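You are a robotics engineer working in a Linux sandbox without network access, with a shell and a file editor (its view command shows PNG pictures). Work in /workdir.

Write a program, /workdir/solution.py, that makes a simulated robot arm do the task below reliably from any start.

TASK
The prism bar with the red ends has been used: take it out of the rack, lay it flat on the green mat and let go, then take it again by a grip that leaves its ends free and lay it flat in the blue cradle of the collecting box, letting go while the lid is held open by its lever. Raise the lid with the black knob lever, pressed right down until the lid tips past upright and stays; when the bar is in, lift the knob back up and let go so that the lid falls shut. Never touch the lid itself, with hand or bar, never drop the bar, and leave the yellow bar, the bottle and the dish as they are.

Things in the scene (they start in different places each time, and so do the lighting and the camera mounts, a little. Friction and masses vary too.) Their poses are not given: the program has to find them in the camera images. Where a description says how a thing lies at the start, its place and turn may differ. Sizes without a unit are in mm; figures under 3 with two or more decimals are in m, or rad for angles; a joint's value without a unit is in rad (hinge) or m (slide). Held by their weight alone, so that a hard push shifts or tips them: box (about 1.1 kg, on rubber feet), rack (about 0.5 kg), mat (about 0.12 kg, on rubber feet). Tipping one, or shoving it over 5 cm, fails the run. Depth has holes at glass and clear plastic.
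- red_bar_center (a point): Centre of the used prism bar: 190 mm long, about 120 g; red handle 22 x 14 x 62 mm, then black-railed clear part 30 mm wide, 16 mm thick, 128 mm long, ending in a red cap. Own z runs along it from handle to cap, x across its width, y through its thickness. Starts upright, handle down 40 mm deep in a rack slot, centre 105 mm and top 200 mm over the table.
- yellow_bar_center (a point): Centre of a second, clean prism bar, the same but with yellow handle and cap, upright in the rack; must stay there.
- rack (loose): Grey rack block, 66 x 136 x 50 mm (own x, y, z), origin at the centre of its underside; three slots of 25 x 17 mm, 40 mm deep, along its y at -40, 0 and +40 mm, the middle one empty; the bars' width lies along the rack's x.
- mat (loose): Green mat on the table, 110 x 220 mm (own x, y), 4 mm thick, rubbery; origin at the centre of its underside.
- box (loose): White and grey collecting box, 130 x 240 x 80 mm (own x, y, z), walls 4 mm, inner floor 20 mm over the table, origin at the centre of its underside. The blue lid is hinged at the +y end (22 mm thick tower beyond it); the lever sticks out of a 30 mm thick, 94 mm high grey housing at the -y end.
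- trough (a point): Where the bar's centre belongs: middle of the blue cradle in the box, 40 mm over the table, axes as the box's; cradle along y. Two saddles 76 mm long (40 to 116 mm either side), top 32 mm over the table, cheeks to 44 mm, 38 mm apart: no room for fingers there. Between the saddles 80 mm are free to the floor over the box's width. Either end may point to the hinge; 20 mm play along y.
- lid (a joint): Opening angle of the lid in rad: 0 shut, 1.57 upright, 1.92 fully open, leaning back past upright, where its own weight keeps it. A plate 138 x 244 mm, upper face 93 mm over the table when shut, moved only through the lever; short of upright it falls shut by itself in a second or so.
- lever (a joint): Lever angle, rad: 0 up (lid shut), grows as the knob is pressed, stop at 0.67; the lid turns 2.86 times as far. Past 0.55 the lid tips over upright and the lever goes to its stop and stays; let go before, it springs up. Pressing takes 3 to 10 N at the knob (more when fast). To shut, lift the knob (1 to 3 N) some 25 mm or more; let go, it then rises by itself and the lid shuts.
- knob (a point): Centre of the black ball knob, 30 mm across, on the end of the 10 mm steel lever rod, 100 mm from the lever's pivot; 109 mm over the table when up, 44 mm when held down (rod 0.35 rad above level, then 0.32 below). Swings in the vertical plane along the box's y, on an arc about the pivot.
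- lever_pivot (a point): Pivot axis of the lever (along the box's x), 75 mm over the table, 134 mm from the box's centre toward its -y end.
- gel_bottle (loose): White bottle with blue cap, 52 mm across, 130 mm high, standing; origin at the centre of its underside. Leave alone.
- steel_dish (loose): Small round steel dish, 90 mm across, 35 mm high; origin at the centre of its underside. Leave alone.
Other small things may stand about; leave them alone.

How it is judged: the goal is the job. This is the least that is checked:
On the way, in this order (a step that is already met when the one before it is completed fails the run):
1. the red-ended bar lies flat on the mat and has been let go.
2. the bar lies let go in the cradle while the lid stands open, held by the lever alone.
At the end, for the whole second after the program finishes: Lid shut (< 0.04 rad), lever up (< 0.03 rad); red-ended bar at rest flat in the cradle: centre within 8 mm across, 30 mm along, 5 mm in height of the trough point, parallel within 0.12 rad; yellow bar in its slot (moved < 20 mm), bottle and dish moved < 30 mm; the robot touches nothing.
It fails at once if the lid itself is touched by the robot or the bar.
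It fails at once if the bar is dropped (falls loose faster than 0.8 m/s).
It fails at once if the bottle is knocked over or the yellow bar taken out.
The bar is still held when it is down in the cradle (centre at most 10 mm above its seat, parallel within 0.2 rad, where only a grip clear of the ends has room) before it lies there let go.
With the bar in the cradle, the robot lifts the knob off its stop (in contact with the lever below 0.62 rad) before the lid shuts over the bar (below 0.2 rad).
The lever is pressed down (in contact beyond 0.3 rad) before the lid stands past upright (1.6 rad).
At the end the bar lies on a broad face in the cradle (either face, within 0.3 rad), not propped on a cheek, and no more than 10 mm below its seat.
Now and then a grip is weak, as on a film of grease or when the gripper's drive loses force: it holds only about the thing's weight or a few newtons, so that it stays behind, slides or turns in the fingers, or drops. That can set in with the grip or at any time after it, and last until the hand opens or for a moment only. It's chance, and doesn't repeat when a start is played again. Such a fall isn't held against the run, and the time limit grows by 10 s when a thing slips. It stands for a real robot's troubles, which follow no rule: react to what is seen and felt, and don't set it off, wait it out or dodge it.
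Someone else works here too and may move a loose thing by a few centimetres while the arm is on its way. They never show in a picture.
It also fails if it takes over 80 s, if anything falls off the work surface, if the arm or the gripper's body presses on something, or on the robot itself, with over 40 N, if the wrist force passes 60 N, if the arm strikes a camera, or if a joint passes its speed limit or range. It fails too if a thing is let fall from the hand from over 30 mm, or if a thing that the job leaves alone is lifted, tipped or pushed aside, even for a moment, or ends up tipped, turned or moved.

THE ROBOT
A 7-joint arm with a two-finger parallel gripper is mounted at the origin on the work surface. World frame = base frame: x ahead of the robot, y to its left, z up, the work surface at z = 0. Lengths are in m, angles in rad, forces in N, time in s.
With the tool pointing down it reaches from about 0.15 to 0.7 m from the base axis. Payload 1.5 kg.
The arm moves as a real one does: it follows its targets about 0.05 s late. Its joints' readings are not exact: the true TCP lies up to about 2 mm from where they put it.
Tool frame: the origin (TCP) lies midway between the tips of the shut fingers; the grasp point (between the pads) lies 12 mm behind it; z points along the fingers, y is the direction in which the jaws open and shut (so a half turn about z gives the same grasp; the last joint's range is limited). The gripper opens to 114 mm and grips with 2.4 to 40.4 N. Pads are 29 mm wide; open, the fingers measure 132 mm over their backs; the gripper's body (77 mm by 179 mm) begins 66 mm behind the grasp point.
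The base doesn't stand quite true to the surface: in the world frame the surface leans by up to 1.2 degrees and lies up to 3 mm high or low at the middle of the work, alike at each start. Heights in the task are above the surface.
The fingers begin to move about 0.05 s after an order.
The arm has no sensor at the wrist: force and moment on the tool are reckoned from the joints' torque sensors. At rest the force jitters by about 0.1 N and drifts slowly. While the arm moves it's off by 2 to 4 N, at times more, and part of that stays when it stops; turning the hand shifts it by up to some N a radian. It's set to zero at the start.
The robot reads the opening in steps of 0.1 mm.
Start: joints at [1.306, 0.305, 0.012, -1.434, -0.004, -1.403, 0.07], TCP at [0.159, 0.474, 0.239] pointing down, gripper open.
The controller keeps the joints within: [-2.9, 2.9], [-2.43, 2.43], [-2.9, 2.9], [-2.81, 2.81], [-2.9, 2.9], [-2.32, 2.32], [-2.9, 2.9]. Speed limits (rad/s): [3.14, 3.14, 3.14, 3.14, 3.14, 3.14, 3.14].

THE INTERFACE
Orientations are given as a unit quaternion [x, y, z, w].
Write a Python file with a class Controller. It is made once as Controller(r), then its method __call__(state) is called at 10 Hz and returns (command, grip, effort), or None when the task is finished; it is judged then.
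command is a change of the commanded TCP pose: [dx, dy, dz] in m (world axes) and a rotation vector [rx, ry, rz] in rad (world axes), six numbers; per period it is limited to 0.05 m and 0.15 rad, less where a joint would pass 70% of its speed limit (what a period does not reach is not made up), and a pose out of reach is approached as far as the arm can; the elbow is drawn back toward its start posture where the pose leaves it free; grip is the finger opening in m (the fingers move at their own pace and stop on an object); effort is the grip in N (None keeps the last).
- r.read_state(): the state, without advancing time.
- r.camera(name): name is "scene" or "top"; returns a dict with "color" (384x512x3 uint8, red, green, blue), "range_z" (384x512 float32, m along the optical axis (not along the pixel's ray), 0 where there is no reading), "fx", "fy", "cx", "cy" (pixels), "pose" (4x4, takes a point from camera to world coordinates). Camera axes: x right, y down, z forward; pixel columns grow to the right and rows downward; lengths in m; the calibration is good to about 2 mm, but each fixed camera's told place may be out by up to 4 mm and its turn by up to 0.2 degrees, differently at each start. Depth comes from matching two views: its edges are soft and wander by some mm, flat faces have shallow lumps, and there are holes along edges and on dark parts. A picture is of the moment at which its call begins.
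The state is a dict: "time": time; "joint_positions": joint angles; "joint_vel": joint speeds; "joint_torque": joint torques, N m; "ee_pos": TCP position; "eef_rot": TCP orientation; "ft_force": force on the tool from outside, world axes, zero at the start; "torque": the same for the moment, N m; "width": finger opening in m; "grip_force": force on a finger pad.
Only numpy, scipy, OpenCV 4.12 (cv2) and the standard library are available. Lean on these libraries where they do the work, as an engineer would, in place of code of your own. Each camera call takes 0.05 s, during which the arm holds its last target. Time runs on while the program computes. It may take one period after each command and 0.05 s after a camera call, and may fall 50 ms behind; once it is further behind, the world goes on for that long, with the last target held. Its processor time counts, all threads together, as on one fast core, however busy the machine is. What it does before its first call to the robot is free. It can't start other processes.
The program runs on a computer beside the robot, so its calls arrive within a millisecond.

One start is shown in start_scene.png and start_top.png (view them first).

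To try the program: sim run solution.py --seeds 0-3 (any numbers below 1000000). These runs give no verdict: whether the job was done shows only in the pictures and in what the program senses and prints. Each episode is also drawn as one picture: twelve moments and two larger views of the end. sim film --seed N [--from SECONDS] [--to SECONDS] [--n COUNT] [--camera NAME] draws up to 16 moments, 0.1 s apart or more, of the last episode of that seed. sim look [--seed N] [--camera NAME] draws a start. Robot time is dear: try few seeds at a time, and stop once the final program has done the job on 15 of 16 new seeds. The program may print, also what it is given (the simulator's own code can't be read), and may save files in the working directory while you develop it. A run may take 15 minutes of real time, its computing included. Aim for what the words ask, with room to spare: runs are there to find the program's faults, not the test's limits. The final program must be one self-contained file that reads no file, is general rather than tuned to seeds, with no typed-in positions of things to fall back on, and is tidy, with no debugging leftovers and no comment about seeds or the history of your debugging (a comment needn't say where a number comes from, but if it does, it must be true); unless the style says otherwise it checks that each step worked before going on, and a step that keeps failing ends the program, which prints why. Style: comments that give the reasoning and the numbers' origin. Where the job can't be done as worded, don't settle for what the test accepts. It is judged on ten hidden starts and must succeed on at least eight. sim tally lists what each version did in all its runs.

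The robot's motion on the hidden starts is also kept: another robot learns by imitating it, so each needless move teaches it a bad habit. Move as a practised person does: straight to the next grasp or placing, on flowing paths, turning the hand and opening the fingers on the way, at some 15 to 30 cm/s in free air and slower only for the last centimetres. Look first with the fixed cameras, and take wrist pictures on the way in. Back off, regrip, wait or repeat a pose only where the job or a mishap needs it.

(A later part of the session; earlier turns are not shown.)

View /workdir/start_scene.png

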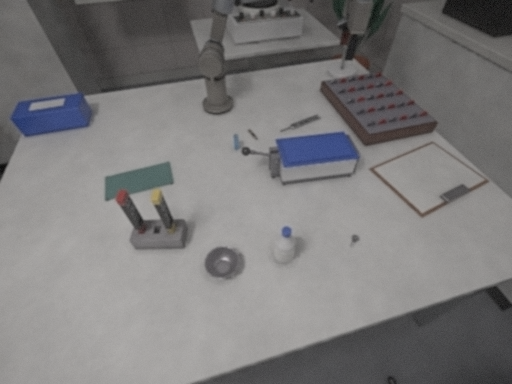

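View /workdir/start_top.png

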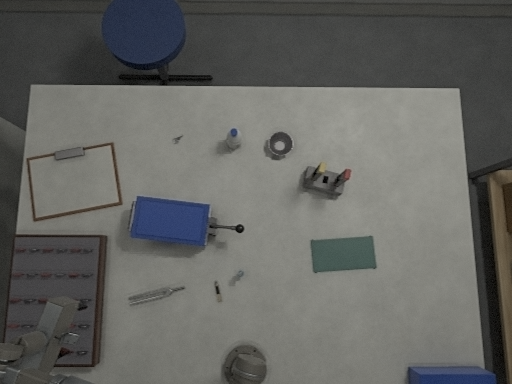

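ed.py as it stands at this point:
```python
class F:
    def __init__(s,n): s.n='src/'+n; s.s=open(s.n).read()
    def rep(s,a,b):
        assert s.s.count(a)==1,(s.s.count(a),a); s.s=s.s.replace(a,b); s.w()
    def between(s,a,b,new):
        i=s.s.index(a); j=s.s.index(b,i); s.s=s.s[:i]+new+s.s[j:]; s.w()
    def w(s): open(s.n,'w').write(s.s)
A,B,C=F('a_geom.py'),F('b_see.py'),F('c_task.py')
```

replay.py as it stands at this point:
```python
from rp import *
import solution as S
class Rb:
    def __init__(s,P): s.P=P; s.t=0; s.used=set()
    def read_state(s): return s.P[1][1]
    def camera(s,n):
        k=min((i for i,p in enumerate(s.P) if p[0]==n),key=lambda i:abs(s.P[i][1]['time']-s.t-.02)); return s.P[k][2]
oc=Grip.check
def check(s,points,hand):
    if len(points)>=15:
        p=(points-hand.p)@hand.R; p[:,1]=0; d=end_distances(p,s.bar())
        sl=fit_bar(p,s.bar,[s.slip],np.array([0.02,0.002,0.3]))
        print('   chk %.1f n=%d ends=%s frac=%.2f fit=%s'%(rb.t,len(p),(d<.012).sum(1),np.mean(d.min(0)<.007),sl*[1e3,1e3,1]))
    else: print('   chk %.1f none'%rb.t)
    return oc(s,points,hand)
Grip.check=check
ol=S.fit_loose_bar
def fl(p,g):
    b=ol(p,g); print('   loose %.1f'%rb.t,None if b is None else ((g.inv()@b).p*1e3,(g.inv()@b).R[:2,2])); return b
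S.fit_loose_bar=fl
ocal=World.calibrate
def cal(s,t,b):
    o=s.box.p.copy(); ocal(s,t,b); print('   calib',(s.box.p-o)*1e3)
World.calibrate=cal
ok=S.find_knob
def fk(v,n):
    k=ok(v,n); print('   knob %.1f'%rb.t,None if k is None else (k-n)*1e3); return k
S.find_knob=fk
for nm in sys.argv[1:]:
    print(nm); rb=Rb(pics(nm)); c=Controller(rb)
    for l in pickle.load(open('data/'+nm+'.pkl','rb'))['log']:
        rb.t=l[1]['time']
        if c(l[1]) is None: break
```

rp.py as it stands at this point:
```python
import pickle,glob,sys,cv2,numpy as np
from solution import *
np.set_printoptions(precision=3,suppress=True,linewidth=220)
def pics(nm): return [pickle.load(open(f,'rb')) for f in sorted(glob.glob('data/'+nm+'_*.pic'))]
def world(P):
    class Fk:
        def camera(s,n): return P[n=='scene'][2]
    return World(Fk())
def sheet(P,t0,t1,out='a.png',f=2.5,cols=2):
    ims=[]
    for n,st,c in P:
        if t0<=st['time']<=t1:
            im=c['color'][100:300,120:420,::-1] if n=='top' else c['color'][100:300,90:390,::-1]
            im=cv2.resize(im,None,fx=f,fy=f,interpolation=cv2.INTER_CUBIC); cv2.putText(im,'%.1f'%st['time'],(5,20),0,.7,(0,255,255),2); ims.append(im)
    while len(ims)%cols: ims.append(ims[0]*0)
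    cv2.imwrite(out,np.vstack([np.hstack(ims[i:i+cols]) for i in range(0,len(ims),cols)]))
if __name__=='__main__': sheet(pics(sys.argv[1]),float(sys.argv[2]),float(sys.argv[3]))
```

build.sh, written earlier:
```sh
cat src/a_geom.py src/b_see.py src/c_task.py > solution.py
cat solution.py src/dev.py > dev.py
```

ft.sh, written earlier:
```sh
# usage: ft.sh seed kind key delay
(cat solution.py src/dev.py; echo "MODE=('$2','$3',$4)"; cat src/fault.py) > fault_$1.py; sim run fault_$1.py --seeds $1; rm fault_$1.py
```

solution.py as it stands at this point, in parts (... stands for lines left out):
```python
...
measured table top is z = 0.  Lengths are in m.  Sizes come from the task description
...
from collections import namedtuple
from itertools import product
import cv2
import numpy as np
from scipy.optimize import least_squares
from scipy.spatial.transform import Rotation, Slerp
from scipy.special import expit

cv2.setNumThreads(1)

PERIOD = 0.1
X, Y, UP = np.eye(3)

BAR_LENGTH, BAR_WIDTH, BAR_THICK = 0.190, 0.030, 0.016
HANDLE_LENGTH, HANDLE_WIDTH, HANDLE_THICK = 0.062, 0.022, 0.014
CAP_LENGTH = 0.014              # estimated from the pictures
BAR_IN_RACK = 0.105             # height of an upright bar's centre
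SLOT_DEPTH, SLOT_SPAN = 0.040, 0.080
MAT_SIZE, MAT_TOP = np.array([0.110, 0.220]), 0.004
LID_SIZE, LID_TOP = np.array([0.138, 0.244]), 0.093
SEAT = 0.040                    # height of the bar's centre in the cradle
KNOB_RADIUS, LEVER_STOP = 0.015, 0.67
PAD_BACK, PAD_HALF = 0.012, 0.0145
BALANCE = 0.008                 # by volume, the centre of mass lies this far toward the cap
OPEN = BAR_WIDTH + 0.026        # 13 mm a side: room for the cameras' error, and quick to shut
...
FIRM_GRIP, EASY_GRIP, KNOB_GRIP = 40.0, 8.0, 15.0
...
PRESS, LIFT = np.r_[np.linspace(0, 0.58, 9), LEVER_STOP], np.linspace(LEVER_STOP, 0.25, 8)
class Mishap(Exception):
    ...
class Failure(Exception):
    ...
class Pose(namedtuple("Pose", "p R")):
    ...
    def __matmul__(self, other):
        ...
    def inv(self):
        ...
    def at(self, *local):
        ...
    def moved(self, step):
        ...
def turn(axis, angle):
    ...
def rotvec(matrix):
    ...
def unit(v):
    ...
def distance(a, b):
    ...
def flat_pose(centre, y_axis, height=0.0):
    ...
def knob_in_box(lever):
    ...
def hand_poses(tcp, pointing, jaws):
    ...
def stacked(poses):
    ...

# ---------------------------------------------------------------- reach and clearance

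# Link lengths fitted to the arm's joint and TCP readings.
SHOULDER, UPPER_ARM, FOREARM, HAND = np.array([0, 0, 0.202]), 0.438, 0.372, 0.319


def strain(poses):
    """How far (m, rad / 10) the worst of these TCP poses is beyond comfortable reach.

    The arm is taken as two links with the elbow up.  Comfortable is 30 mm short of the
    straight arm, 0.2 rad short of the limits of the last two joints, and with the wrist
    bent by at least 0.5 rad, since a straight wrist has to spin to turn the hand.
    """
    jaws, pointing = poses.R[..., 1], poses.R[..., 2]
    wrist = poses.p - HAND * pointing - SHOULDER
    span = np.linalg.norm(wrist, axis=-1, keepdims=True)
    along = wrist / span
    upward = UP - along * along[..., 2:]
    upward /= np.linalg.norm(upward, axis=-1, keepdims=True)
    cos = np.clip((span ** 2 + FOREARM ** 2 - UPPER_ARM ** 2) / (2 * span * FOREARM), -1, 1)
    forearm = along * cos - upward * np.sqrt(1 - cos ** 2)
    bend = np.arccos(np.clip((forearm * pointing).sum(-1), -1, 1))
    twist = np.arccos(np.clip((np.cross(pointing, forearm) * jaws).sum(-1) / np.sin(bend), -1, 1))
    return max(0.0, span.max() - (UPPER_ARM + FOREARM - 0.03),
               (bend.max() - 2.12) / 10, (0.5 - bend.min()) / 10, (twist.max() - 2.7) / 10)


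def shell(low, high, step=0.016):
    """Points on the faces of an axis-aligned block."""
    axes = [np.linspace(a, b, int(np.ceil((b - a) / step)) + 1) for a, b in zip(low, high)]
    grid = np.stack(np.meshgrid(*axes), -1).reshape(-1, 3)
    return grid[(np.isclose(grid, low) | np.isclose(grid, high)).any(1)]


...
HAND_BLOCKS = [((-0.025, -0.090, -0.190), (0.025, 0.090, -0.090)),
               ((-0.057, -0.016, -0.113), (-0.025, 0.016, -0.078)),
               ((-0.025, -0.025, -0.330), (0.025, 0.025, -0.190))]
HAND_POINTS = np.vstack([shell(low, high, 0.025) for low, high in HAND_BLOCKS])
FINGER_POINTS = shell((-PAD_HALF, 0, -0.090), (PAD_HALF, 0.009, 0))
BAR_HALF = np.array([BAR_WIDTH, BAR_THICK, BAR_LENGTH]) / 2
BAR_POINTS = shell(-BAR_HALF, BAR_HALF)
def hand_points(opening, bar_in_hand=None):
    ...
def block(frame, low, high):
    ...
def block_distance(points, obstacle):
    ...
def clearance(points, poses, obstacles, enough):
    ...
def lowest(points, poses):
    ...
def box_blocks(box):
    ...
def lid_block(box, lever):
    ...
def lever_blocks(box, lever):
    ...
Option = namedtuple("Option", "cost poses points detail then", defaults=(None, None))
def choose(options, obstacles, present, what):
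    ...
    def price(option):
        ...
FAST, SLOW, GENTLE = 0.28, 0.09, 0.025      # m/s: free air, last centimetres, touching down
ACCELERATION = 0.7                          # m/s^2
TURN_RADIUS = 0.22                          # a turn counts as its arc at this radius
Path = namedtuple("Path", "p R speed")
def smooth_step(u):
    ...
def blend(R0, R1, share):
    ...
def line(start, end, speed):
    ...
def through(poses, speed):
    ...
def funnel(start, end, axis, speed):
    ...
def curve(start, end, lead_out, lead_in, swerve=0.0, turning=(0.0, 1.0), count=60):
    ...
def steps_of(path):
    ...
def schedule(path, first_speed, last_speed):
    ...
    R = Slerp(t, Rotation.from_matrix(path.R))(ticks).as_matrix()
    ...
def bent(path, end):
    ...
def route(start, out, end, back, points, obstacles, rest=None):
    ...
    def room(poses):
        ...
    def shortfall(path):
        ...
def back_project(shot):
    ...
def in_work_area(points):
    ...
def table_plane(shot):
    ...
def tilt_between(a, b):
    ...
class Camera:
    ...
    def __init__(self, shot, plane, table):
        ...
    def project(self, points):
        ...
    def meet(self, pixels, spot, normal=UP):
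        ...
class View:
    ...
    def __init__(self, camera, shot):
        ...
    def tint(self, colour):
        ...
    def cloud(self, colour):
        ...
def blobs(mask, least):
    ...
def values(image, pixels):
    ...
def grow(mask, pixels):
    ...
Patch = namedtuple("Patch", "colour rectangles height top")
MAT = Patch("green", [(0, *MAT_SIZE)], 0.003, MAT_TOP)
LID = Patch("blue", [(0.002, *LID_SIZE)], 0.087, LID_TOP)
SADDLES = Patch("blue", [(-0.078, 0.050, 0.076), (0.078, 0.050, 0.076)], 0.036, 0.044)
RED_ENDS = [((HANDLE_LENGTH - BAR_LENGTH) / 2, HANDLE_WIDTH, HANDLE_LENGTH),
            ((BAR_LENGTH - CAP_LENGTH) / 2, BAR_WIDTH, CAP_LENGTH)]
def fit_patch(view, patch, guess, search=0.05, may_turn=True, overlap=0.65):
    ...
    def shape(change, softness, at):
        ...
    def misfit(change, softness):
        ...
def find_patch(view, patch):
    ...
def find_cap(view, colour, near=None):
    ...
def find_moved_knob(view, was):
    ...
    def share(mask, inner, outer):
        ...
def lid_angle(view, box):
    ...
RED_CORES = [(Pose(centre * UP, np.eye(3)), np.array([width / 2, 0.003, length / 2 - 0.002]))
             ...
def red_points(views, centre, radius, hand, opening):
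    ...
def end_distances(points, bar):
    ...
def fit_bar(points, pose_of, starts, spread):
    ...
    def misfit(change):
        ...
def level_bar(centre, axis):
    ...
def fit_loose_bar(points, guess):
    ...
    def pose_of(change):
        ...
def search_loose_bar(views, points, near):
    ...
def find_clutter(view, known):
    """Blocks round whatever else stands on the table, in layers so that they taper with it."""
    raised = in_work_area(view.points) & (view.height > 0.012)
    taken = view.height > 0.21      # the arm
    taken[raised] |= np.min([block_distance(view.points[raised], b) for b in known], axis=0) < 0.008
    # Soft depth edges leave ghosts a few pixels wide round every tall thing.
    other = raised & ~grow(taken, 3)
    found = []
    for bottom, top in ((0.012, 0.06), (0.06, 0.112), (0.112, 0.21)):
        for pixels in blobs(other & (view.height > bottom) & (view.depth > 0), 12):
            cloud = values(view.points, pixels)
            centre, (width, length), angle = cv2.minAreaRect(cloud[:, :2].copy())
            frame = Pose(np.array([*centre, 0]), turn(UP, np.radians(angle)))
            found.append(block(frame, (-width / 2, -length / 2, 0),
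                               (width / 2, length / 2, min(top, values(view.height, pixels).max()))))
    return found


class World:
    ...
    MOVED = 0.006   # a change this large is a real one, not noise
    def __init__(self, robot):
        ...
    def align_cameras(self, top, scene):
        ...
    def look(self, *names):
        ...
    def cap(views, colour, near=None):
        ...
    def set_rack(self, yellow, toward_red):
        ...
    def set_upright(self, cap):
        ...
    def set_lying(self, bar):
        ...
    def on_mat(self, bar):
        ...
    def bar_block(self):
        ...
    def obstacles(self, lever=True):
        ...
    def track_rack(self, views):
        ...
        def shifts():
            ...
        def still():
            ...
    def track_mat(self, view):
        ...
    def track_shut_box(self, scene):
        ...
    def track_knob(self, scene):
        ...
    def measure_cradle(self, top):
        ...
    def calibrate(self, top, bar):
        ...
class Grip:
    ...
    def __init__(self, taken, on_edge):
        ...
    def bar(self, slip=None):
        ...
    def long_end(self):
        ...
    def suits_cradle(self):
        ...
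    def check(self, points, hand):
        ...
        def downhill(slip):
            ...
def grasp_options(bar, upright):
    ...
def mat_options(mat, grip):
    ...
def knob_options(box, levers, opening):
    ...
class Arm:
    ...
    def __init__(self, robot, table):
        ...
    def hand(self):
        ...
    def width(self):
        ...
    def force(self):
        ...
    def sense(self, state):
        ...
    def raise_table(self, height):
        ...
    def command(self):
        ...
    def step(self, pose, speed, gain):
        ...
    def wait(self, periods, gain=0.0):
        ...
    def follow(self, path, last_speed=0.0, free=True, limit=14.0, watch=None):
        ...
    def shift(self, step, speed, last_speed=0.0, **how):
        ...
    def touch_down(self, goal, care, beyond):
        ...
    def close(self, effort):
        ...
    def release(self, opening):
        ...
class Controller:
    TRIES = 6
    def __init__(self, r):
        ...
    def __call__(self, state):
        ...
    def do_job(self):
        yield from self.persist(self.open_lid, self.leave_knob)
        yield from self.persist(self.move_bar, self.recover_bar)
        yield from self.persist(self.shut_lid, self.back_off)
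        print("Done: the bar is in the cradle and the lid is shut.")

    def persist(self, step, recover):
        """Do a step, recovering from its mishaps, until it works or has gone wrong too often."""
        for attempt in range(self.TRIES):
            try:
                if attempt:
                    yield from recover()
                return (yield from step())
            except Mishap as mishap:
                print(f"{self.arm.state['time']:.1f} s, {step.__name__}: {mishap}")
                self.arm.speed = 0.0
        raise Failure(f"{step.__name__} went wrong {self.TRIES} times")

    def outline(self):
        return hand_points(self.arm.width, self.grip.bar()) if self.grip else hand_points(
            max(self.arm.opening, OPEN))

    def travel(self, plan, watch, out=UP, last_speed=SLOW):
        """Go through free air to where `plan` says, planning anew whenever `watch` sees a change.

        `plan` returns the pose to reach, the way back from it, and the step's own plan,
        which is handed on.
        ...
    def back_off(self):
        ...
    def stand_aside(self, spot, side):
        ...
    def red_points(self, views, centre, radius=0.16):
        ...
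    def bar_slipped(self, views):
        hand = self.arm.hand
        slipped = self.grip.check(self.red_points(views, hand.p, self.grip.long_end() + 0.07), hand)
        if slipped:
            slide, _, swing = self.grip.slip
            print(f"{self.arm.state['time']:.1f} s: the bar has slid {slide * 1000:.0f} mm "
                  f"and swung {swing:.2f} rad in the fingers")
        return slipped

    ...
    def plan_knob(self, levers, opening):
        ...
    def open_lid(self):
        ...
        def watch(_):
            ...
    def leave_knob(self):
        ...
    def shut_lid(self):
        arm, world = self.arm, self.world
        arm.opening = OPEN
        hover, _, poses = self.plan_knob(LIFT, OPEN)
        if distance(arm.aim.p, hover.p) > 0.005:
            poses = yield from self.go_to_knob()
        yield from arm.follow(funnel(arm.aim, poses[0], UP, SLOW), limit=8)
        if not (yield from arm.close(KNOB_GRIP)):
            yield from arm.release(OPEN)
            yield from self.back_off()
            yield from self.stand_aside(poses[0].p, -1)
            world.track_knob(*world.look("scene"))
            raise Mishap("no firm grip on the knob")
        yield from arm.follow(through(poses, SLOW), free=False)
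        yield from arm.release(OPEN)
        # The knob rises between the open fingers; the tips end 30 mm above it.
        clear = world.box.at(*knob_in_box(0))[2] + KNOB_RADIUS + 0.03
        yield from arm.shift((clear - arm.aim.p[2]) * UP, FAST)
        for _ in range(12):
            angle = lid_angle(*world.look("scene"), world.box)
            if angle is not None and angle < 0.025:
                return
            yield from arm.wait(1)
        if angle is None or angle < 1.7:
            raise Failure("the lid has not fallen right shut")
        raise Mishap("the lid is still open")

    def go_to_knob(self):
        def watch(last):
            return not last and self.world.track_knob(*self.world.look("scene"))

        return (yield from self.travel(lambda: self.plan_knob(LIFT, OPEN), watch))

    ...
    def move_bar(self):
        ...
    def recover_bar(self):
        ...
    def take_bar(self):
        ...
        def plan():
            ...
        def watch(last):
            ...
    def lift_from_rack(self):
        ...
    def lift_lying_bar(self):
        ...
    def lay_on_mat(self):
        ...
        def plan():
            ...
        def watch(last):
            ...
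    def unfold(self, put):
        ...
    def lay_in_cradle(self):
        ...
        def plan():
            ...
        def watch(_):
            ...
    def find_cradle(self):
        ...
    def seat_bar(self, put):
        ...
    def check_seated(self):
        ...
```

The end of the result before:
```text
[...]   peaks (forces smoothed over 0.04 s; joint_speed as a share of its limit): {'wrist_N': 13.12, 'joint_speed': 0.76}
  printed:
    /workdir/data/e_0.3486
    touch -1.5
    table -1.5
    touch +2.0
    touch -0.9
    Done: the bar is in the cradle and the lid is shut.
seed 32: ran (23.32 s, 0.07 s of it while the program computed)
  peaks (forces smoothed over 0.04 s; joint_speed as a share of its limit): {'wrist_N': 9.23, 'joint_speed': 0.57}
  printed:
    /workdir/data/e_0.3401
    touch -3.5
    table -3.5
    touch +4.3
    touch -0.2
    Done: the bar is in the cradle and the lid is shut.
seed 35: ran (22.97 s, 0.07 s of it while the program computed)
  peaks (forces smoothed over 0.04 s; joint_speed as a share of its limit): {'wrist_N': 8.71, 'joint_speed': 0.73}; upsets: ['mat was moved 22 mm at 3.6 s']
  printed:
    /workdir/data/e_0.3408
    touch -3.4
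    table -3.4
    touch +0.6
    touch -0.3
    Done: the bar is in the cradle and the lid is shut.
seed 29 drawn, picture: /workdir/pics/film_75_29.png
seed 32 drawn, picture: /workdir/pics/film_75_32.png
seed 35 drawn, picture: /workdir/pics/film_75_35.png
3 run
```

```bash
cd /workdir && python3 - <<'E'
from ed import *
C.between('''        for _ in range(12):
            angle = lid_angle''','''    def go_to_knob''','''        for _ in range(12):
            angle = lid_angle(*world.look("scene"), world.box)
            if angle is not None and angle < 0.025:
                return
            if angle is not None and angle > 1.8:
                raise Mishap("the lid is still open")
            yield from arm.wait(1)
        raise Failure("the lid has not fallen right shut")

''')
C.rep('yield from self.persist(self.shut_lid, self.back_off)','yield from self.persist(self.shut_lid, self.clear_knob)')
C.rep('''    def go_to_knob(self):''','''    def clear_knob(self):
        """Open the fingers and rise until their tips are 30 mm above the knob's highest place."""
        arm = self.arm
        if arm.opening < OPEN:
            yield from arm.release(OPEN)
        rise = knob_in_box(0)[2] + KNOB_RADIUS + 0.03 - arm.aim.p[2]
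        if rise > 0.005:
            yield from arm.shift(rise * UP, FAST)

    def go_to_knob(self):''')
C.between('''        yield from arm.release(OPEN)
        # The knob rises''','''        for _ in range(12):
            angle''','''        yield from self.clear_knob()
''')
C.rep('''            yield from arm.release(OPEN)
            yield from self.back_off()
            yield from self.stand_aside(poses[0].p, -1)''','''            yield from self.clear_knob()
            yield from self.stand_aside(poses[0].p, -1)''')
E
sed -i "s/key in tag:/key in '^'+tag:/" src/fault.py
sh build.sh; sed -n '/def shut_lid/,/# ---- the bar/p' solution.py; sh ft.sh 36 loose ^close 3 | head -20;  sh ft.sh 37 blip lay_in_cradle/travel 8 | head -20
```

```text
    def shut_lid(self):
        arm, world = self.arm, self.world
        arm.opening = OPEN
        hover, _, poses = self.plan_knob(LIFT, OPEN)
        if distance(arm.aim.p, hover.p) > 0.005:
            poses = yield from self.go_to_knob()
        yield from arm.follow(funnel(arm.aim, poses[0], UP, SLOW), limit=8)
        if not (yield from arm.close(KNOB_GRIP)):
            yield from self.clear_knob()
            yield from self.stand_aside(poses[0].p, -1)
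            world.track_knob(*world.look("scene"))
            raise Mishap("no firm grip on the knob")
        yield from arm.follow(through(poses, SLOW), free=False)
        yield from self.clear_knob()
        for _ in range(12):
            angle = lid_angle(*world.look("scene"), world.box)
            if angle is not None and angle < 0.025:
                return
            if angle is not None and angle > 1.8:
                raise Mishap("the lid is still open")
            yield from arm.wait(1)
        raise Failure("the lid has not fallen right shut")

    def clear_knob(self):
        """Open the fingers and rise until their tips are 30 mm above the knob's highest place."""
        arm = self.arm
        if arm.opening < OPEN:
            yield from arm.release(OPEN)
        rise = knob_in_box(0)[2] + KNOB_RADIUS + 0.03 - arm.aim.p[2]
        if rise > 0.005:
            yield from arm.shift(rise * UP, FAST)

    def go_to_knob(self):
        def watch(last):
            return not last and self.world.track_knob(*self.world.look("scene"))

        return (yield from self.travel(lambda: self.plan_knob(LIFT, OPEN), watch))

    # ---- the bar
seed 36: ran (26.51 s, 0.06 s of it while the program computed)
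  peaks (forces smoothed over 0.04 s; joint_speed as a share of its limit): {'wrist_N': 9.67, 'joint_speed': 0.63}
  printed:
    /workdir/data/e_0.3416
    touch -1.0
    table -1.0
    touch +0.8
    touch -0.4
    inject ('loose', '^close', 3) 20.4
    21.9 s, shut_lid: the lid is still open
    Done: the bar is in the cradle and the lid is shut.
seed 36 drawn, picture: /workdir/pics/film_76_36.png
1 run
seed 37: ran (27.5 s, 0.1 s of it while the program computed)
  peaks (forces smoothed over 0.04 s; joint_speed as a share of its limit): {'wrist_N': 8.15, 'joint_speed': 0.62}
  printed:
    /workdir/data/e_0.3540
    touch +0.1
    table +0.1
    touch -3.1
    inject ('blip', 'lay_in_cradle/travel', 8) 14.9
    15.5 s, move_bar: the bar has left the fingers
    touch +0.4
    Done: the bar is in the cradle and the lid is shut.
seed 37 drawn, picture: /workdir/pics/film_77_37.png
1 run
```

View /workdir/pics/film_77_37.png

```bash
cd /workdir && python3 -m pyflakes solution.py 2>&1 | head; awk 'length>100{print FILENAME":"FNR": "length}' solution.py | wc -l; awk 'length>104{print FNR": "length}' solution.py; python3 - <<'E'
import re,ast
s=open('solution.py').read(); t=ast.parse(s)
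names=set()
for n in ast.walk(t):
    if isinstance(n,(ast.FunctionDef,ast.ClassDef)): names.add(n.name)
    if isinstance(n,ast.Name): names.add(n.id)
    if isinstance(n,ast.Attribute) and isinstance(n.ctx,ast.Store): names.add(n.attr)
    if isinstance(n,ast.alias): names.add(n.asname or n.name)
    if isinstance(n,ast.arg): names.add(n.arg)
print([n for n in names if len(re.findall(r'\b'+n+r'\b',s))<2])
E
grep -n -i "seed\|debug\|todo" solution.py; sed -n '/for rank, (a, b/,/return curve/p' solution.py
```

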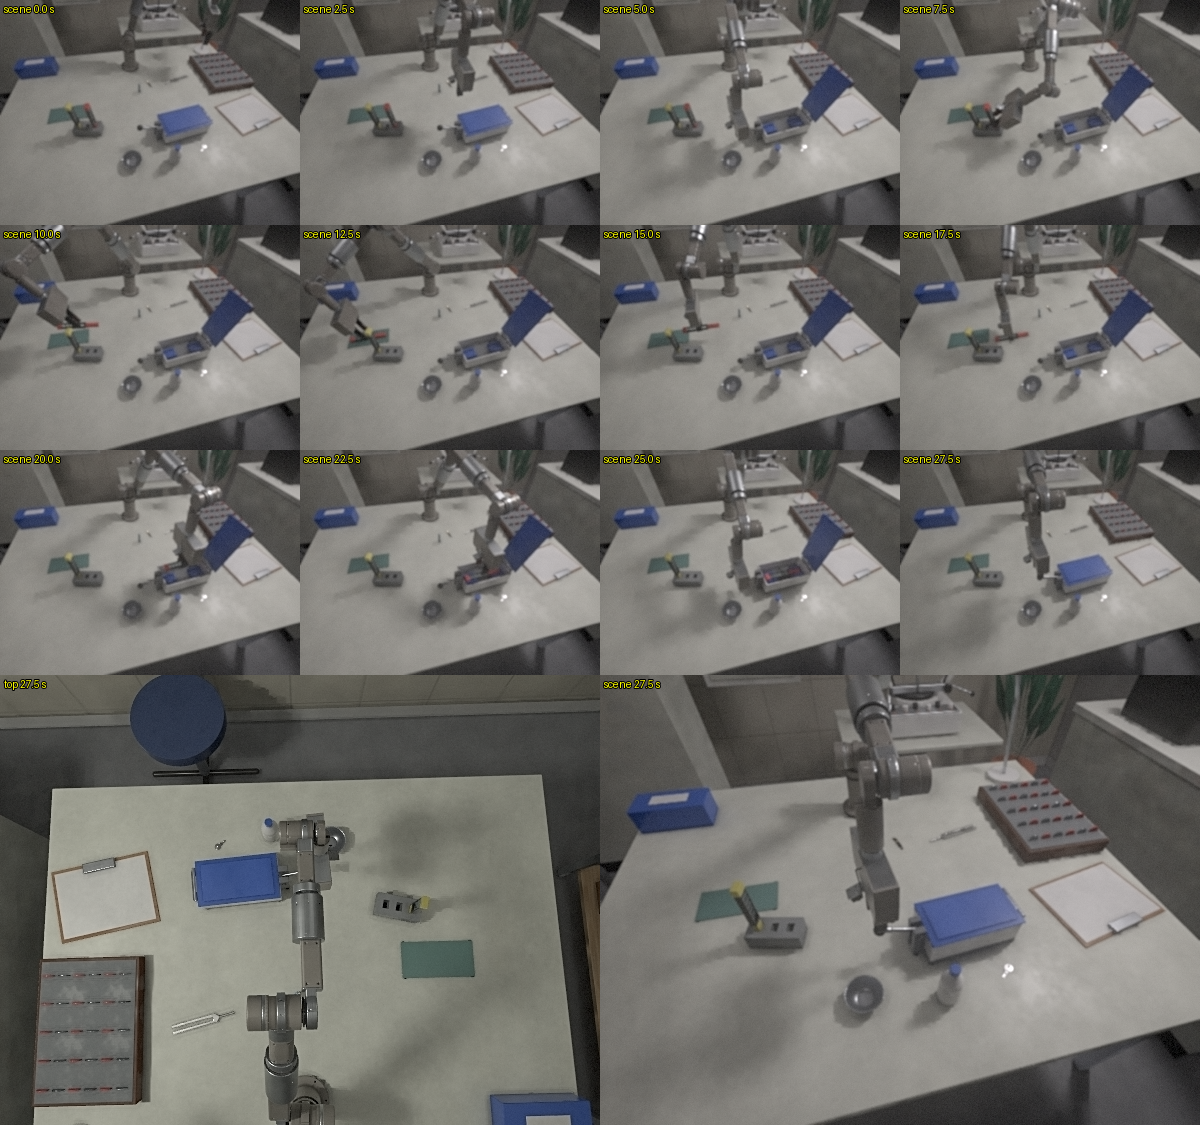

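```text
20
553: 105
['filter', 'Controller', '__matmul__', 'HANDLE_THICK', 'staticmethod', '__call__', 'iter', 'StopIteration', 'reversed']
    for rank, (a, b, swerve, turning) in enumerate(shapes):
        shape = (start, end, a * out, b * back, swerve, turning)
        fault = shortfall(curve(*shape, count=24))
        if fault < least:
            best, least = shape, fault
        # A longer way round has to be worth it: the shortfall put up with grows with the rank.
        if least <= min(0.0003 * rank, 0.007):
            break
    if least > 0.015:
        raise Failure("no clear way for the hand")
    return curve(*best)
```

```bash
cd /workdir && awk 'length>100{print FNR": "$0}' solution.py
```

```text
347:         if np.linalg.norm(rotvec(end.R @ rest.R[-1].T)) < 0.4 and shortfall(bent(rest, end)) < 0.007:
376:     rays = np.dstack([(u - shot["cx"]) / shot["fx"], (v - shot["cy"]) / shot["fy"], np.ones(u.shape)])
438:         self.height = cv2.medianBlur(np.where(self.depth > 0, self.points[..., 2], np.float32(-1)), 3)
553:                 or not in_work_area(spot) or (near is not None and distance(spot[:2], near[:2]) > 0.07)):
700:                                (width / 2, length / 2, min(top, values(view.height, pixels).max()))))
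722:         for name, thing in (("mat", self.mat), ("box", box), ("red bar", red), ("yellow bar", yellow)):
740:         gaps = [b - a for a, b in pairs if a is not None and b is not None and distance(a, b) < 0.02]
832:         """Take the box's pose from the saddles; it is good to 1 mm only if they are in full view."""
833:         fits = [fit_patch(top, SADDLES, self.box.moved(x * self.box.R[:, 0])) for x in (0, -0.03, 0.03)]
852:             self.box, self.rack, self.mat = (x.moved(-error) for x in (self.box, self.rack, self.mat))
934:                   for along in (BALANCE, 0.035, 0.065, -0.065) for lean in (0, -0.35, 0.35, -0.7, 0.7)]
941:             stand_off = PAD_BACK * np.cos(lean) + PAD_HALF * abs(np.sin(lean)) + short - BAR_THICK / 2
1074:         """Lower to `goal`, gently for the last `care` and up to `beyond` past it, until 3 N is felt.
1301:         """A bar still in the fingers goes back to the mat for a new grip; a lost one is looked for."""
1344:             return max(distance(was.at(0, 0, z), world.bar.at(0, 0, z)) for z in (-0.05, 0.05)) > 0.010
1438:         end = min((-BAR_LENGTH / 2, BAR_LENGTH / 2), key=lambda z: (put @ grip.bar()).at(0, 0, z)[2])
1455:             seats = [level_bar(world.box.at(0, 0, SEAT), way * world.box.R[:, 1]) for way in (1, -1)]
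1488:         """The cradle is measured in passing; only if that failed or is out of date, stop and look."""
1497:         """Lower the bar into the cradle.  On a cheek it stops 12 mm high: then try to either side."""
1509:             print(f"{arm.state['time']:.1f} s: the bar stopped {above * 1000:.0f} mm above its seat")
```

```bash
cd /workdir && python3 - <<'E'
from ed import *
A.rep('HANDLE_LENGTH, HANDLE_WIDTH, HANDLE_THICK = 0.062, 0.022, 0.014','HANDLE_LENGTH, HANDLE_WIDTH = 0.062, 0.022')
A.rep('''        if np.linalg.norm(rotvec(end.R @ rest.R[-1].T)) < 0.4 and shortfall(bent(rest, end)) < 0.007:
            return bent(rest, end)
''','''        eased = bent(rest, end)
        if np.linalg.norm(rotvec(end.R @ rest.R[-1].T)) < 0.4 and shortfall(eased) < 0.007:
            return eased
''')
B.rep('''(v - shot["cy"]) / shot["fy"], np.ones(u.shape)])''','''(v - shot["cy"]) / shot["fy"],
                      np.ones(u.shape)])''')
B.rep('''        self.height = cv2.medianBlur(np.where(self.depth > 0, self.points[..., 2], np.float32(-1)), 3)
''','''        height = np.where(self.depth > 0, self.points[..., 2], np.float32(-1))     # holes are -1
        self.height = cv2.medianBlur(height, 3)
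''')
B.rep('''                or not in_work_area(spot) or (near''','''                or not in_work_area(spot)
                or (near''')
B.rep('''            found.append(block(frame, (-width / 2, -length / 2, 0),
                               (width / 2, length / 2, min(top, values(view.height, pixels).max()))))''','''            tall = min(top, values(view.height, pixels).max())
            found.append(block(frame, (-width / 2, -length / 2, 0), (width / 2, length / 2, tall)))''')
B.rep('''        for name, thing in (("mat", self.mat), ("box", box), ("red bar", red), ("yellow bar", yellow)):
''','''        things = {"mat": self.mat, "box": box, "red bar": red, "yellow bar": yellow}
        for name, thing in things.items():
''')
B.rep('''        gaps = [b - a for a, b in pairs if a is not None''','''        gaps = [b - a for a, b in pairs
                if a is not None''')
B.rep('''"""Take the box's pose from the saddles; it is good to 1 mm only if they are in full view."""''','''"""Take the box's pose from the saddles, if they are in full view; returns whether so."""''')
B.rep('''self.box.R[:, 0])) for x in (0, -0.03, 0.03)]''','''self.box.R[:, 0]))
                for x in (0, -0.03, 0.03)]''')
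B.rep('''            self.box, self.rack, self.mat = (x.moved(-error) for x in (self.box, self.rack, self.mat))''','''            self.box, self.rack, self.mat = (
                thing.moved(-error) for thing in (self.box, self.rack, self.mat))''')
C.rep('''0.065, -0.065) for lean in''','''0.065, -0.065)
                  for lean in''')
C.rep('''            stand_off = PAD_BACK * np.cos(lean) + PAD_HALF * abs(np.sin(lean)) + short - BAR_THICK / 2
            tcp = bar.at(0, face * stand_off, along)''','''            corner = PAD_BACK * np.cos(lean) + PAD_HALF * abs(np.sin(lean))
            tcp = bar.at(0, face * (corner + short - BAR_THICK / 2), along)''')
C.rep('''"""Lower to `goal`, gently for the last `care` and up to `beyond` past it, until 3 N is felt.''','''"""Lower until 3 N is felt: gently from `care` above `goal`, at most to `beyond` below it.''')
C.rep('''"""A bar still in the fingers goes back to the mat for a new grip; a lost one is looked for."""''','''"""A bar still held goes back to the mat for a new grip; a lost one is looked for."""''')
C.rep('''            return max(distance(was.at(0, 0, z), world.bar.at(0, 0, z)) for z in (-0.05, 0.05)) > 0.010''','''            return any(distance(was.at(0, 0, z), world.bar.at(0, 0, z)) > 0.010
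                       for z in (-0.05, 0.05))''')
C.rep('''BAR_LENGTH / 2), key=lambda z: (put''','''BAR_LENGTH / 2),
                  key=lambda z: (put''')
C.rep('''way * world.box.R[:, 1]) for way in (1, -1)]''','''way * world.box.R[:, 1])
                     for way in (1, -1)]''')
C.rep('''"""The cradle is measured in passing; only if that failed or is out of date, stop and look."""''','''"""The cradle is measured in passing; stop and look only if that failed or is stale."""''')
C.rep('''"""Lower the bar into the cradle.  On a cheek it stops 12 mm high: then try to either side."""''','''"""Lower the bar into the cradle.  On a cheek it stops 12 mm high: then try beside it."""''')
C.rep('''print(f"{arm.state['time']:.1f} s: the bar stopped {above * 1000:.0f} mm above its seat")''','''self.report(f"the bar stopped {above * 1000:.0f} mm above its seat")''')
C.rep('''            print(f"{self.arm.state['time']:.1f} s: the bar has slid {slide * 1000:.0f} mm "
                  f"and swung {swing:.2f} rad in the fingers")''','''            self.report(f"the bar has slid {slide * 1000:.0f} mm and swung {swing:.2f} rad")''')
C.rep('''print(f"{self.arm.state['time']:.1f} s, {step.__name__}: {mishap}")''','''self.report(mishap)''')
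C.rep('''    def outline(self):
        return hand_points(self.arm.width, self.grip.bar()) if self.grip else hand_points(
            max(self.arm.opening, OPEN))
''','''    def report(self, event):
        print(f"{self.arm.state['time']:.1f} s: {event}")

    def outline(self):
        if self.grip:
            return hand_points(self.arm.width, self.grip.bar())
        return hand_points(max(self.arm.opening, OPEN))
''')
E
sh build.sh; awk 'length>100{print FNR": "$0}' solution.py; python3 replay.py 2>&1 | tail -3; md5sum solution.py; sim run solution.py --seeds 100-105 2>&1 | grep -v drawn
```

```text
    ok=S.find_knob
       ^^^^^^^^^^^
AttributeError: module 'solution' has no attribute 'find_knob'
d0e2908803aa6e811d560cf16c1d9197  solution.py
seed 100: ran (22.63 s, 0.08 s of it while the program computed)
  peaks (forces smoothed over 0.04 s; joint_speed as a share of its limit): {'wrist_N': 7.9, 'joint_speed': 0.85}
  printed:
    Done: the bar is in the cradle and the lid is shut.
seed 101: ran (23.18 s, 0.08 s of it while the program computed)
  peaks (forces smoothed over 0.04 s; joint_speed as a share of its limit): {'wrist_N': 12.06, 'joint_speed': 0.68}
  printed:
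    Done: the bar is in the cradle and the lid is shut.
seed 102: ran (23.72 s, 0.07 s of it while the program computed)
  peaks (forces smoothed over 0.04 s; joint_speed as a share of its limit): {'wrist_N': 9.99, 'joint_speed': 0.56}; upsets: ['mat was moved 26 mm at 6.9 s']
  printed:
    Done: the bar is in the cradle and the lid is shut.
seed 103: ran (23.8 s, 0.1 s of it while the program computed)
  peaks (forces smoothed over 0.04 s; joint_speed as a share of its limit): {'wrist_N': 8.96, 'joint_speed': 0.51}; upsets: ['mat was moved 18 mm at 4.1 s']
  printed:
    Done: the bar is in the cradle and the lid is shut.
seed 104: ran (22.51 s, 0.06 s of it while the program computed)
  peaks (forces smoothed over 0.04 s; joint_speed as a share of its limit): {'wrist_N': 13.35, 'joint_speed': 0.57}
  printed:
    Done: the bar is in the cradle and the lid is shut.
seed 105: ran (23.52 s, 0.07 s of it while the program computed)
  peaks (forces smoothed over 0.04 s; joint_speed as a share of its limit): {'wrist_N': 8.44, 'joint_speed': 0.51}; upsets: ['mat was moved 29 mm at 9.6 s']
  printed:
    Done: the bar is in the cradle and the lid is shut.
6 run
```

```bash
cd /workdir && cat > t15.py <<'E'
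from rp import *
np.set_printoptions(precision=2)
for f in sys.argv[1:]:
    L=pickle.load(open(f,'rb'))['log']
    v=np.array([l[1]['joint_vel'] for l in L]); q=np.array([l[1]['joint_positions'] for l in L]); t=np.array([l[1]['time'] for l in L])
    i,j=np.unravel_index(np.abs(v).argmax(),v.shape)
    print(f,L[i][0],'t %.1f'%t[i],'joint',j,'v',v[i-3:i+4,j],'dq/tick',np.diff(q[i-3:i+4,j]),'dt',np.diff(t[i-3:i+4]),'q',q[i])
E
python3 t15.py $(ls -t data/e_*.pkl | head -16)
```

```text
data/e_0.3540.pkl lay_on_mat/travel/follow 0ms t 9.4 joint 6 v [-1.14 -1.21 -1.11 -1.57 -1.07 -1.06 -0.94] dq/tick [-0.12 -0.11 -0.13 -0.11 -0.11 -0.1 ] dt [0.1  0.15 0.1  0.1  0.1  0.1 ] q [-0.28  0.51 -0.09 -1.38 -0.14 -1.25 -1.79]
data/e_0.3416.pkl travel/follow 0ms t 2.1 joint 6 v [-0.97 -0.98 -1.   -1.97 -1.2  -0.99 -0.93] dq/tick [-0.1  -0.1  -0.1  -0.09 -0.11 -0.1 ] dt [0.1  0.1  0.15 0.1  0.1  0.1 ] q [ 0.66  0.08 -0.42 -1.83  0.04 -1.24 -1.22]
data/e_0.3486.pkl lay_on_mat/travel/follow 1ms t 10.7 joint 6 v [1.08 1.2  1.8  2.36 2.11 1.85 1.01] dq/tick [0.14 0.17 0.21 0.22 0.2  0.14] dt [0.15 0.1  0.1  0.1  0.1  0.1 ] q [-0.2   0.29 -0.2  -2.13 -0.63 -0.56 -1.49]
data/e_0.3401.pkl travel/follow 0ms t 1.5 joint 6 v [-0.79 -0.83 -0.85 -1.31 -0.96 -0.87 -0.92] dq/tick [-0.08 -0.08 -0.08 -0.09 -0.09 -0.09] dt [0.1  0.1  0.15 0.1  0.1  0.1 ] q [ 0.92  0.1  -0.22 -1.77  0.02 -1.27 -0.7 ]
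data/e_0.3408.pkl lay_on_mat/travel/follow 22ms t 9.1 joint 6 v [-1.74 -2.16 -2.12 -2.16 -2.   -1.45 -1.19] dq/tick [-0.2  -0.22 -0.21 -0.19 -0.16 -0.12] dt [0.1  0.1  0.1  0.15 0.1  0.1 ] q [ 0.02  0.24 -0.29 -1.89 -0.43 -0.76 -1.84]
data/e_0.3225.pkl lay_on_mat/travel/follow 0ms t 9.0 joint 6 v [-1.25 -1.3  -1.35 -1.49 -0.71 -1.16 -0.89] dq/tick [-0.13 -0.13 -0.13 -0.13 -0.11 -0.1 ] dt [0.1  0.1  0.15 0.1  0.1  0.1 ] q [-0.12  0.41 -0.19 -1.59 -0.28 -1.01 -1.76]
data/e_0.3443.pkl lay_in_cradle/travel/follow 1ms t 15.0 joint 6 v [0.55 0.58 0.61 1.48 0.61 0.82 0.63] dq/tick [0.06 0.06 0.06 0.06 0.06 0.07] dt [0.1  0.1  0.15 0.1  0.1  0.1 ] q [-0.12  0.42 -0.   -1.72  0.01 -0.99 -1.64]
data/e_0.3421.pkl lay_on_mat/travel/follow 0ms t 9.8 joint 6 v [-1.04 -1.04 -0.84 -1.29 -0.82 -0.9  -0.82] dq/tick [-0.1  -0.1  -0.1  -0.1  -0.1  -0.09] dt [0.1  0.15 0.1  0.1  0.1  0.1 ] q [-0.65  0.54  0.04 -1.32  0.2  -1.43 -2.02]
data/e_0.3214.pkl travel/follow 0ms t 2.8 joint 6 v [-0.76 -0.68 -0.63 -1.5  -0.17 -0.38 -0.18] dq/tick [-0.07 -0.07 -0.06 -0.05 -0.04 -0.03] dt [0.1  0.1  0.15 0.1  0.1  0.1 ] q [ 0.15  0.41 -0.29 -1.49  0.13 -1.25 -1.63]
data/e_0.3170.pkl travel/follow 0ms t 2.1 joint 6 v [-0.89 -0.91 -0.9  -1.52 -0.55 -0.79 -0.8 ] dq/tick [-0.09 -0.09 -0.09 -0.08 -0.09 -0.08] dt [0.1  0.1  0.15 0.1  0.1  0.1 ] q [ 0.6   0.16 -0.34 -1.73  0.06 -1.25 -1.21]
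data/e_0.3502.pkl take_bar/travel/follow 0ms t 12.2 joint 5 v [1.34 1.5  1.52 1.52 1.46 1.29 0.78] dq/tick [0.14 0.15 0.15 0.15 0.12 0.09] dt [0.1 0.1 0.1 0.1 0.1 0.1] q [-1.04  0.77  0.19 -1.28  0.15 -1.38 -2.44]
data/e_0.3220.pkl lay_in_cradle/travel/follow 0ms t 15.0 joint 6 v [0.75 0.69 0.72 1.4  0.62 0.75 0.72] dq/tick [0.07 0.07 0.07 0.07 0.07 0.07] dt [0.1  0.1  0.15 0.1  0.1  0.1 ] q [ 0.01  0.27  0.06 -1.8  -0.02 -1.06 -1.46]
data/e_0.3163.pkl travel/follow 0ms t 2.1 joint 6 v [-0.89 -0.89 -0.93 -1.96 -1.14 -0.96 -0.92] dq/tick [-0.09 -0.09 -0.09 -0.08 -0.1  -0.09] dt [0.1  0.1  0.15 0.1  0.1  0.1 ] q [ 0.69  0.06 -0.42 -1.85  0.04 -1.22 -1.08]
data/e_0.3515.pkl lay_on_mat/travel/follow 1ms t 9.3 joint 6 v [-1.05 -1.23 -1.19 -1.63 -1.56 -1.3  -1.29] dq/tick [-0.12 -0.12 -0.15 -0.14 -0.13 -0.13] dt [0.1  0.15 0.1  0.1  0.1  0.1 ] q [-0.39  0.44 -0.12 -1.61 -0.04 -1.11 -1.75]
data/e_0.3203.pkl take_bar/travel/follow 0ms t 5.4 joint 6 v [0.34 1.1  1.76 1.9  1.5  1.23 0.83] dq/tick [0.08 0.15 0.18 0.17 0.14 0.1 ] dt [0.1  0.1  0.1  0.1  0.1  0.15] q [ 0.14  0.36 -0.32 -1.77 -0.06 -0.86 -1.61]
data/e_0.3325.pkl take_bar/travel/follow 0ms t 12.6 joint 6 v [-0.64 -1.17 -1.65 -1.86 -1.69 -0.97 -0.72] dq/tick [-0.09 -0.14 -0.18 -0.18 -0.14 -0.08] dt [0.1 0.1 0.1 0.1 0.1 0.1] q [-0.05  0.49 -0.06 -1.85 -0.46 -0.79 -1.39]
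```

```bash
cd /workdir && python3 - <<'E'
from ed import *
A.between('def strain(poses):','def shell(','''def arm_shape(poses):
    """Shoulder-to-wrist span and the last two joints' angles, for two links with the elbow up."""
    jaws, pointing = poses.R[..., 1], poses.R[..., 2]
    wrist = poses.p - HAND * pointing - SHOULDER
    span = np.linalg.norm(wrist, axis=-1, keepdims=True)
    along = wrist / span
    upward = UP - along * along[..., 2:]
    upward /= np.linalg.norm(upward, axis=-1, keepdims=True)
    cos = np.clip((span ** 2 + FOREARM ** 2 - UPPER_ARM ** 2) / (2 * span * FOREARM), -1, 1)
    forearm = along * cos - upward * np.sqrt(1 - cos ** 2)
    bend = np.arccos(np.clip((forearm * pointing).sum(-1), -1, 1))
    twist = np.arccos(np.clip((np.cross(pointing, forearm) * jaws).sum(-1) / np.sin(bend), -1, 1))
    return span, bend, twist


def strain(poses):
    """How far (m, rad / 10) the worst of these TCP poses is beyond comfortable reach.

    Comfortable is 30 mm short of the straight arm, 0.2 rad short of the limits of the last
    two joints, and with the wrist bent by at least 0.5 rad, since a straight wrist has to
    spin to turn the hand.
    """
    span, bend, twist = arm_shape(poses)
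    return max(0.0, span.max() - (UPPER_ARM + FOREARM - 0.03),
               (bend.max() - 2.12) / 10, (0.5 - bend.min()) / 10, (twist.max() - 2.7) / 10)


''')
E
sh build.sh; sim run dev.py --seeds 100 | grep -v drawn; cat > t16.py <<'E'
from rp import *
np.set_printoptions(precision=2)
for f in sys.argv[1:]:
    L=pickle.load(open(f,'rb'))['log']
    q=np.array([l[1]['joint_positions'] for l in L]); H=stacked([Pose(*l[3]) for l in L])
    s,b,tw=arm_shape(H); dq=np.abs(np.diff(q,axis=0))*10; d=np.abs(np.diff(tw))*10
    i=dq[:,6].argmax()
    print(f,L[i][0],'max dq',dq.max(0),'model',d[i-2:i+3],'true',dq[i-2:i+3,6])
E
python3 t16.py $(ls -t data/e_*.pkl | head -17); python3 t15.py $(ls -t data/e_*.pkl | head -1)
```

```text
seed 100: ran (22.62 s, 0.07 s of it while the program computed)
  peaks (forces smoothed over 0.04 s; joint_speed as a share of its limit): {'wrist_N': 7.92, 'joint_speed': 0.85}
  printed:
    /workdir/data/e_0.3418
    touch +0.5
    table +0.5
    touch -3.8
    touch +0.4
    Done: the bar is in the cradle and the lid is shut.
1 run
data/e_0.3418.pkl lay_on_mat/travel/follow 0ms max dq [1.29 0.76 0.36 0.73 1.45 1.05 2.01] model [1.86 1.93 1.98 1.69 1.47] true [1.88 1.97 2.01 1.72 1.45]
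data/e_0.3540.pkl lay_on_mat/travel/follow 0ms max dq [1.1  0.87 0.47 1.08 1.1  1.36 1.26] model [1.24 1.21 1.37 1.21 1.23] true [1.15 1.13 1.26 1.12 1.13]
data/e_0.3416.pkl travel/follow 0ms max dq [0.84 0.9  0.39 0.97 0.92 1.19 1.08] model [0.84 0.72 0.87 0.76 0.7 ] true [1.   0.91 1.08 0.97 0.91]
data/e_0.3486.pkl take_bar/travel/follow 0ms max dq [1.38 0.69 1.12 0.92 2.08 1.15 2.2 ] model [1.93 2.16 2.3  2.28 1.61] true [2.19 2.2  2.2  2.15 1.53]
data/e_0.3401.pkl lay_on_mat/travel/follow 0ms max dq [1.08 0.78 0.62 0.93 1.29 1.25 1.28] model [0.84 1.14 1.31 1.29 1.3 ] true [0.87 1.15 1.28 1.23 1.23]
data/e_0.3408.pkl lay_on_mat/travel/follow 0ms max dq [1.33 0.8  0.94 0.91 1.99 1.27 2.15] model [1.37 1.83 1.99 1.97 1.81] true [1.51 2.   2.15 2.11 1.93]
data/e_0.3225.pkl lay_on_mat/travel/follow 0ms max dq [1.16 0.72 0.49 0.74 1.31 1.07 1.33] model [1.37 1.3  1.39 1.17 1.03] true [1.33 1.26 1.33 1.13 0.99]
data/e_0.3443.pkl lay_on_mat/travel/follow 0ms max dq [0.89 0.8  0.43 0.79 1.12 0.98 0.86] model [0.69 0.84 0.9  0.82 0.73] true [0.69 0.82 0.86 0.77 0.67]
data/e_0.3421.pkl lay_on_mat/travel/follow 1ms max dq [0.88 0.84 0.38 1.03 0.79 1.02 1.03] model [1.01 1.06 1.1  1.06 1.07] true [0.95 1.   1.03 0.99 0.98]
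data/e_0.3214.pkl lay_on_mat/travel/follow 0ms max dq [0.91 0.75 0.42 0.68 1.06 1.06 1.32] model [1.2  1.13 1.4  1.21 1.14] true [1.12 1.06 1.32 1.15 1.08]
data/e_0.3170.pkl travel/follow 1ms max dq [0.89 0.96 0.46 1.19 0.93 1.24 0.93] model [0.73 0.66 0.79 0.67 0.66] true [0.86 0.81 0.93 0.8  0.78]
data/e_0.3502.pkl travel/follow 0ms max dq [0.88 1.11 0.44 1.46 0.78 1.5  0.93] model [0.84 0.83 0.81 0.79 0.77] true [0.92 0.93 0.93 0.92 0.9 ]
data/e_0.3220.pkl travel/follow 0ms max dq [0.83 0.92 0.43 1.08 0.83 1.2  0.95] model [0.82 0.81 0.84 0.81 0.72] true [0.91 0.9  0.95 0.94 0.86]
data/e_0.3163.pkl travel/follow 0ms max dq [0.95 0.92 0.37 0.91 1.09 1.2  1.02] model [0.79 0.66 0.81 0.71 0.65] true [0.94 0.84 1.02 0.93 0.87]
data/e_0.3515.pkl lay_on_mat/travel/follow 0ms max dq [1.18 0.88 0.37 1.32 0.99 1.11 1.5 ] model [1.22 1.3  1.6  1.45 1.42] true [1.15 1.23 1.5  1.38 1.33]
data/e_0.3203.pkl take_bar/travel/follow 1ms max dq [1.2  0.97 0.38 1.24 1.15 1.2  1.85] model [0.85 1.53 1.87 1.73 1.41] true [0.83 1.5  1.85 1.7  1.37]
data/e_0.3325.pkl take_bar/travel/follow 0ms max dq [1.33 0.78 0.8  1.11 1.46 0.77 1.79] model [1.03 1.61 2.01 1.99 1.61] true [0.93 1.44 1.79 1.76 1.44]
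data/e_0.3418.pkl lay_on_mat/travel/follow 0ms t 9.2 joint 6 v [-1.54 -1.86 -1.93 -2.06 -1.62 -1.8  -1.32] dq/tick [-0.17 -0.19 -0.2  -0.2  -0.17 -0.14] dt [0.1  0.1  0.15 0.1  0.1  0.1 ] q [-0.04  0.28 -0.22 -1.91 -0.13 -0.96 -1.74]
```

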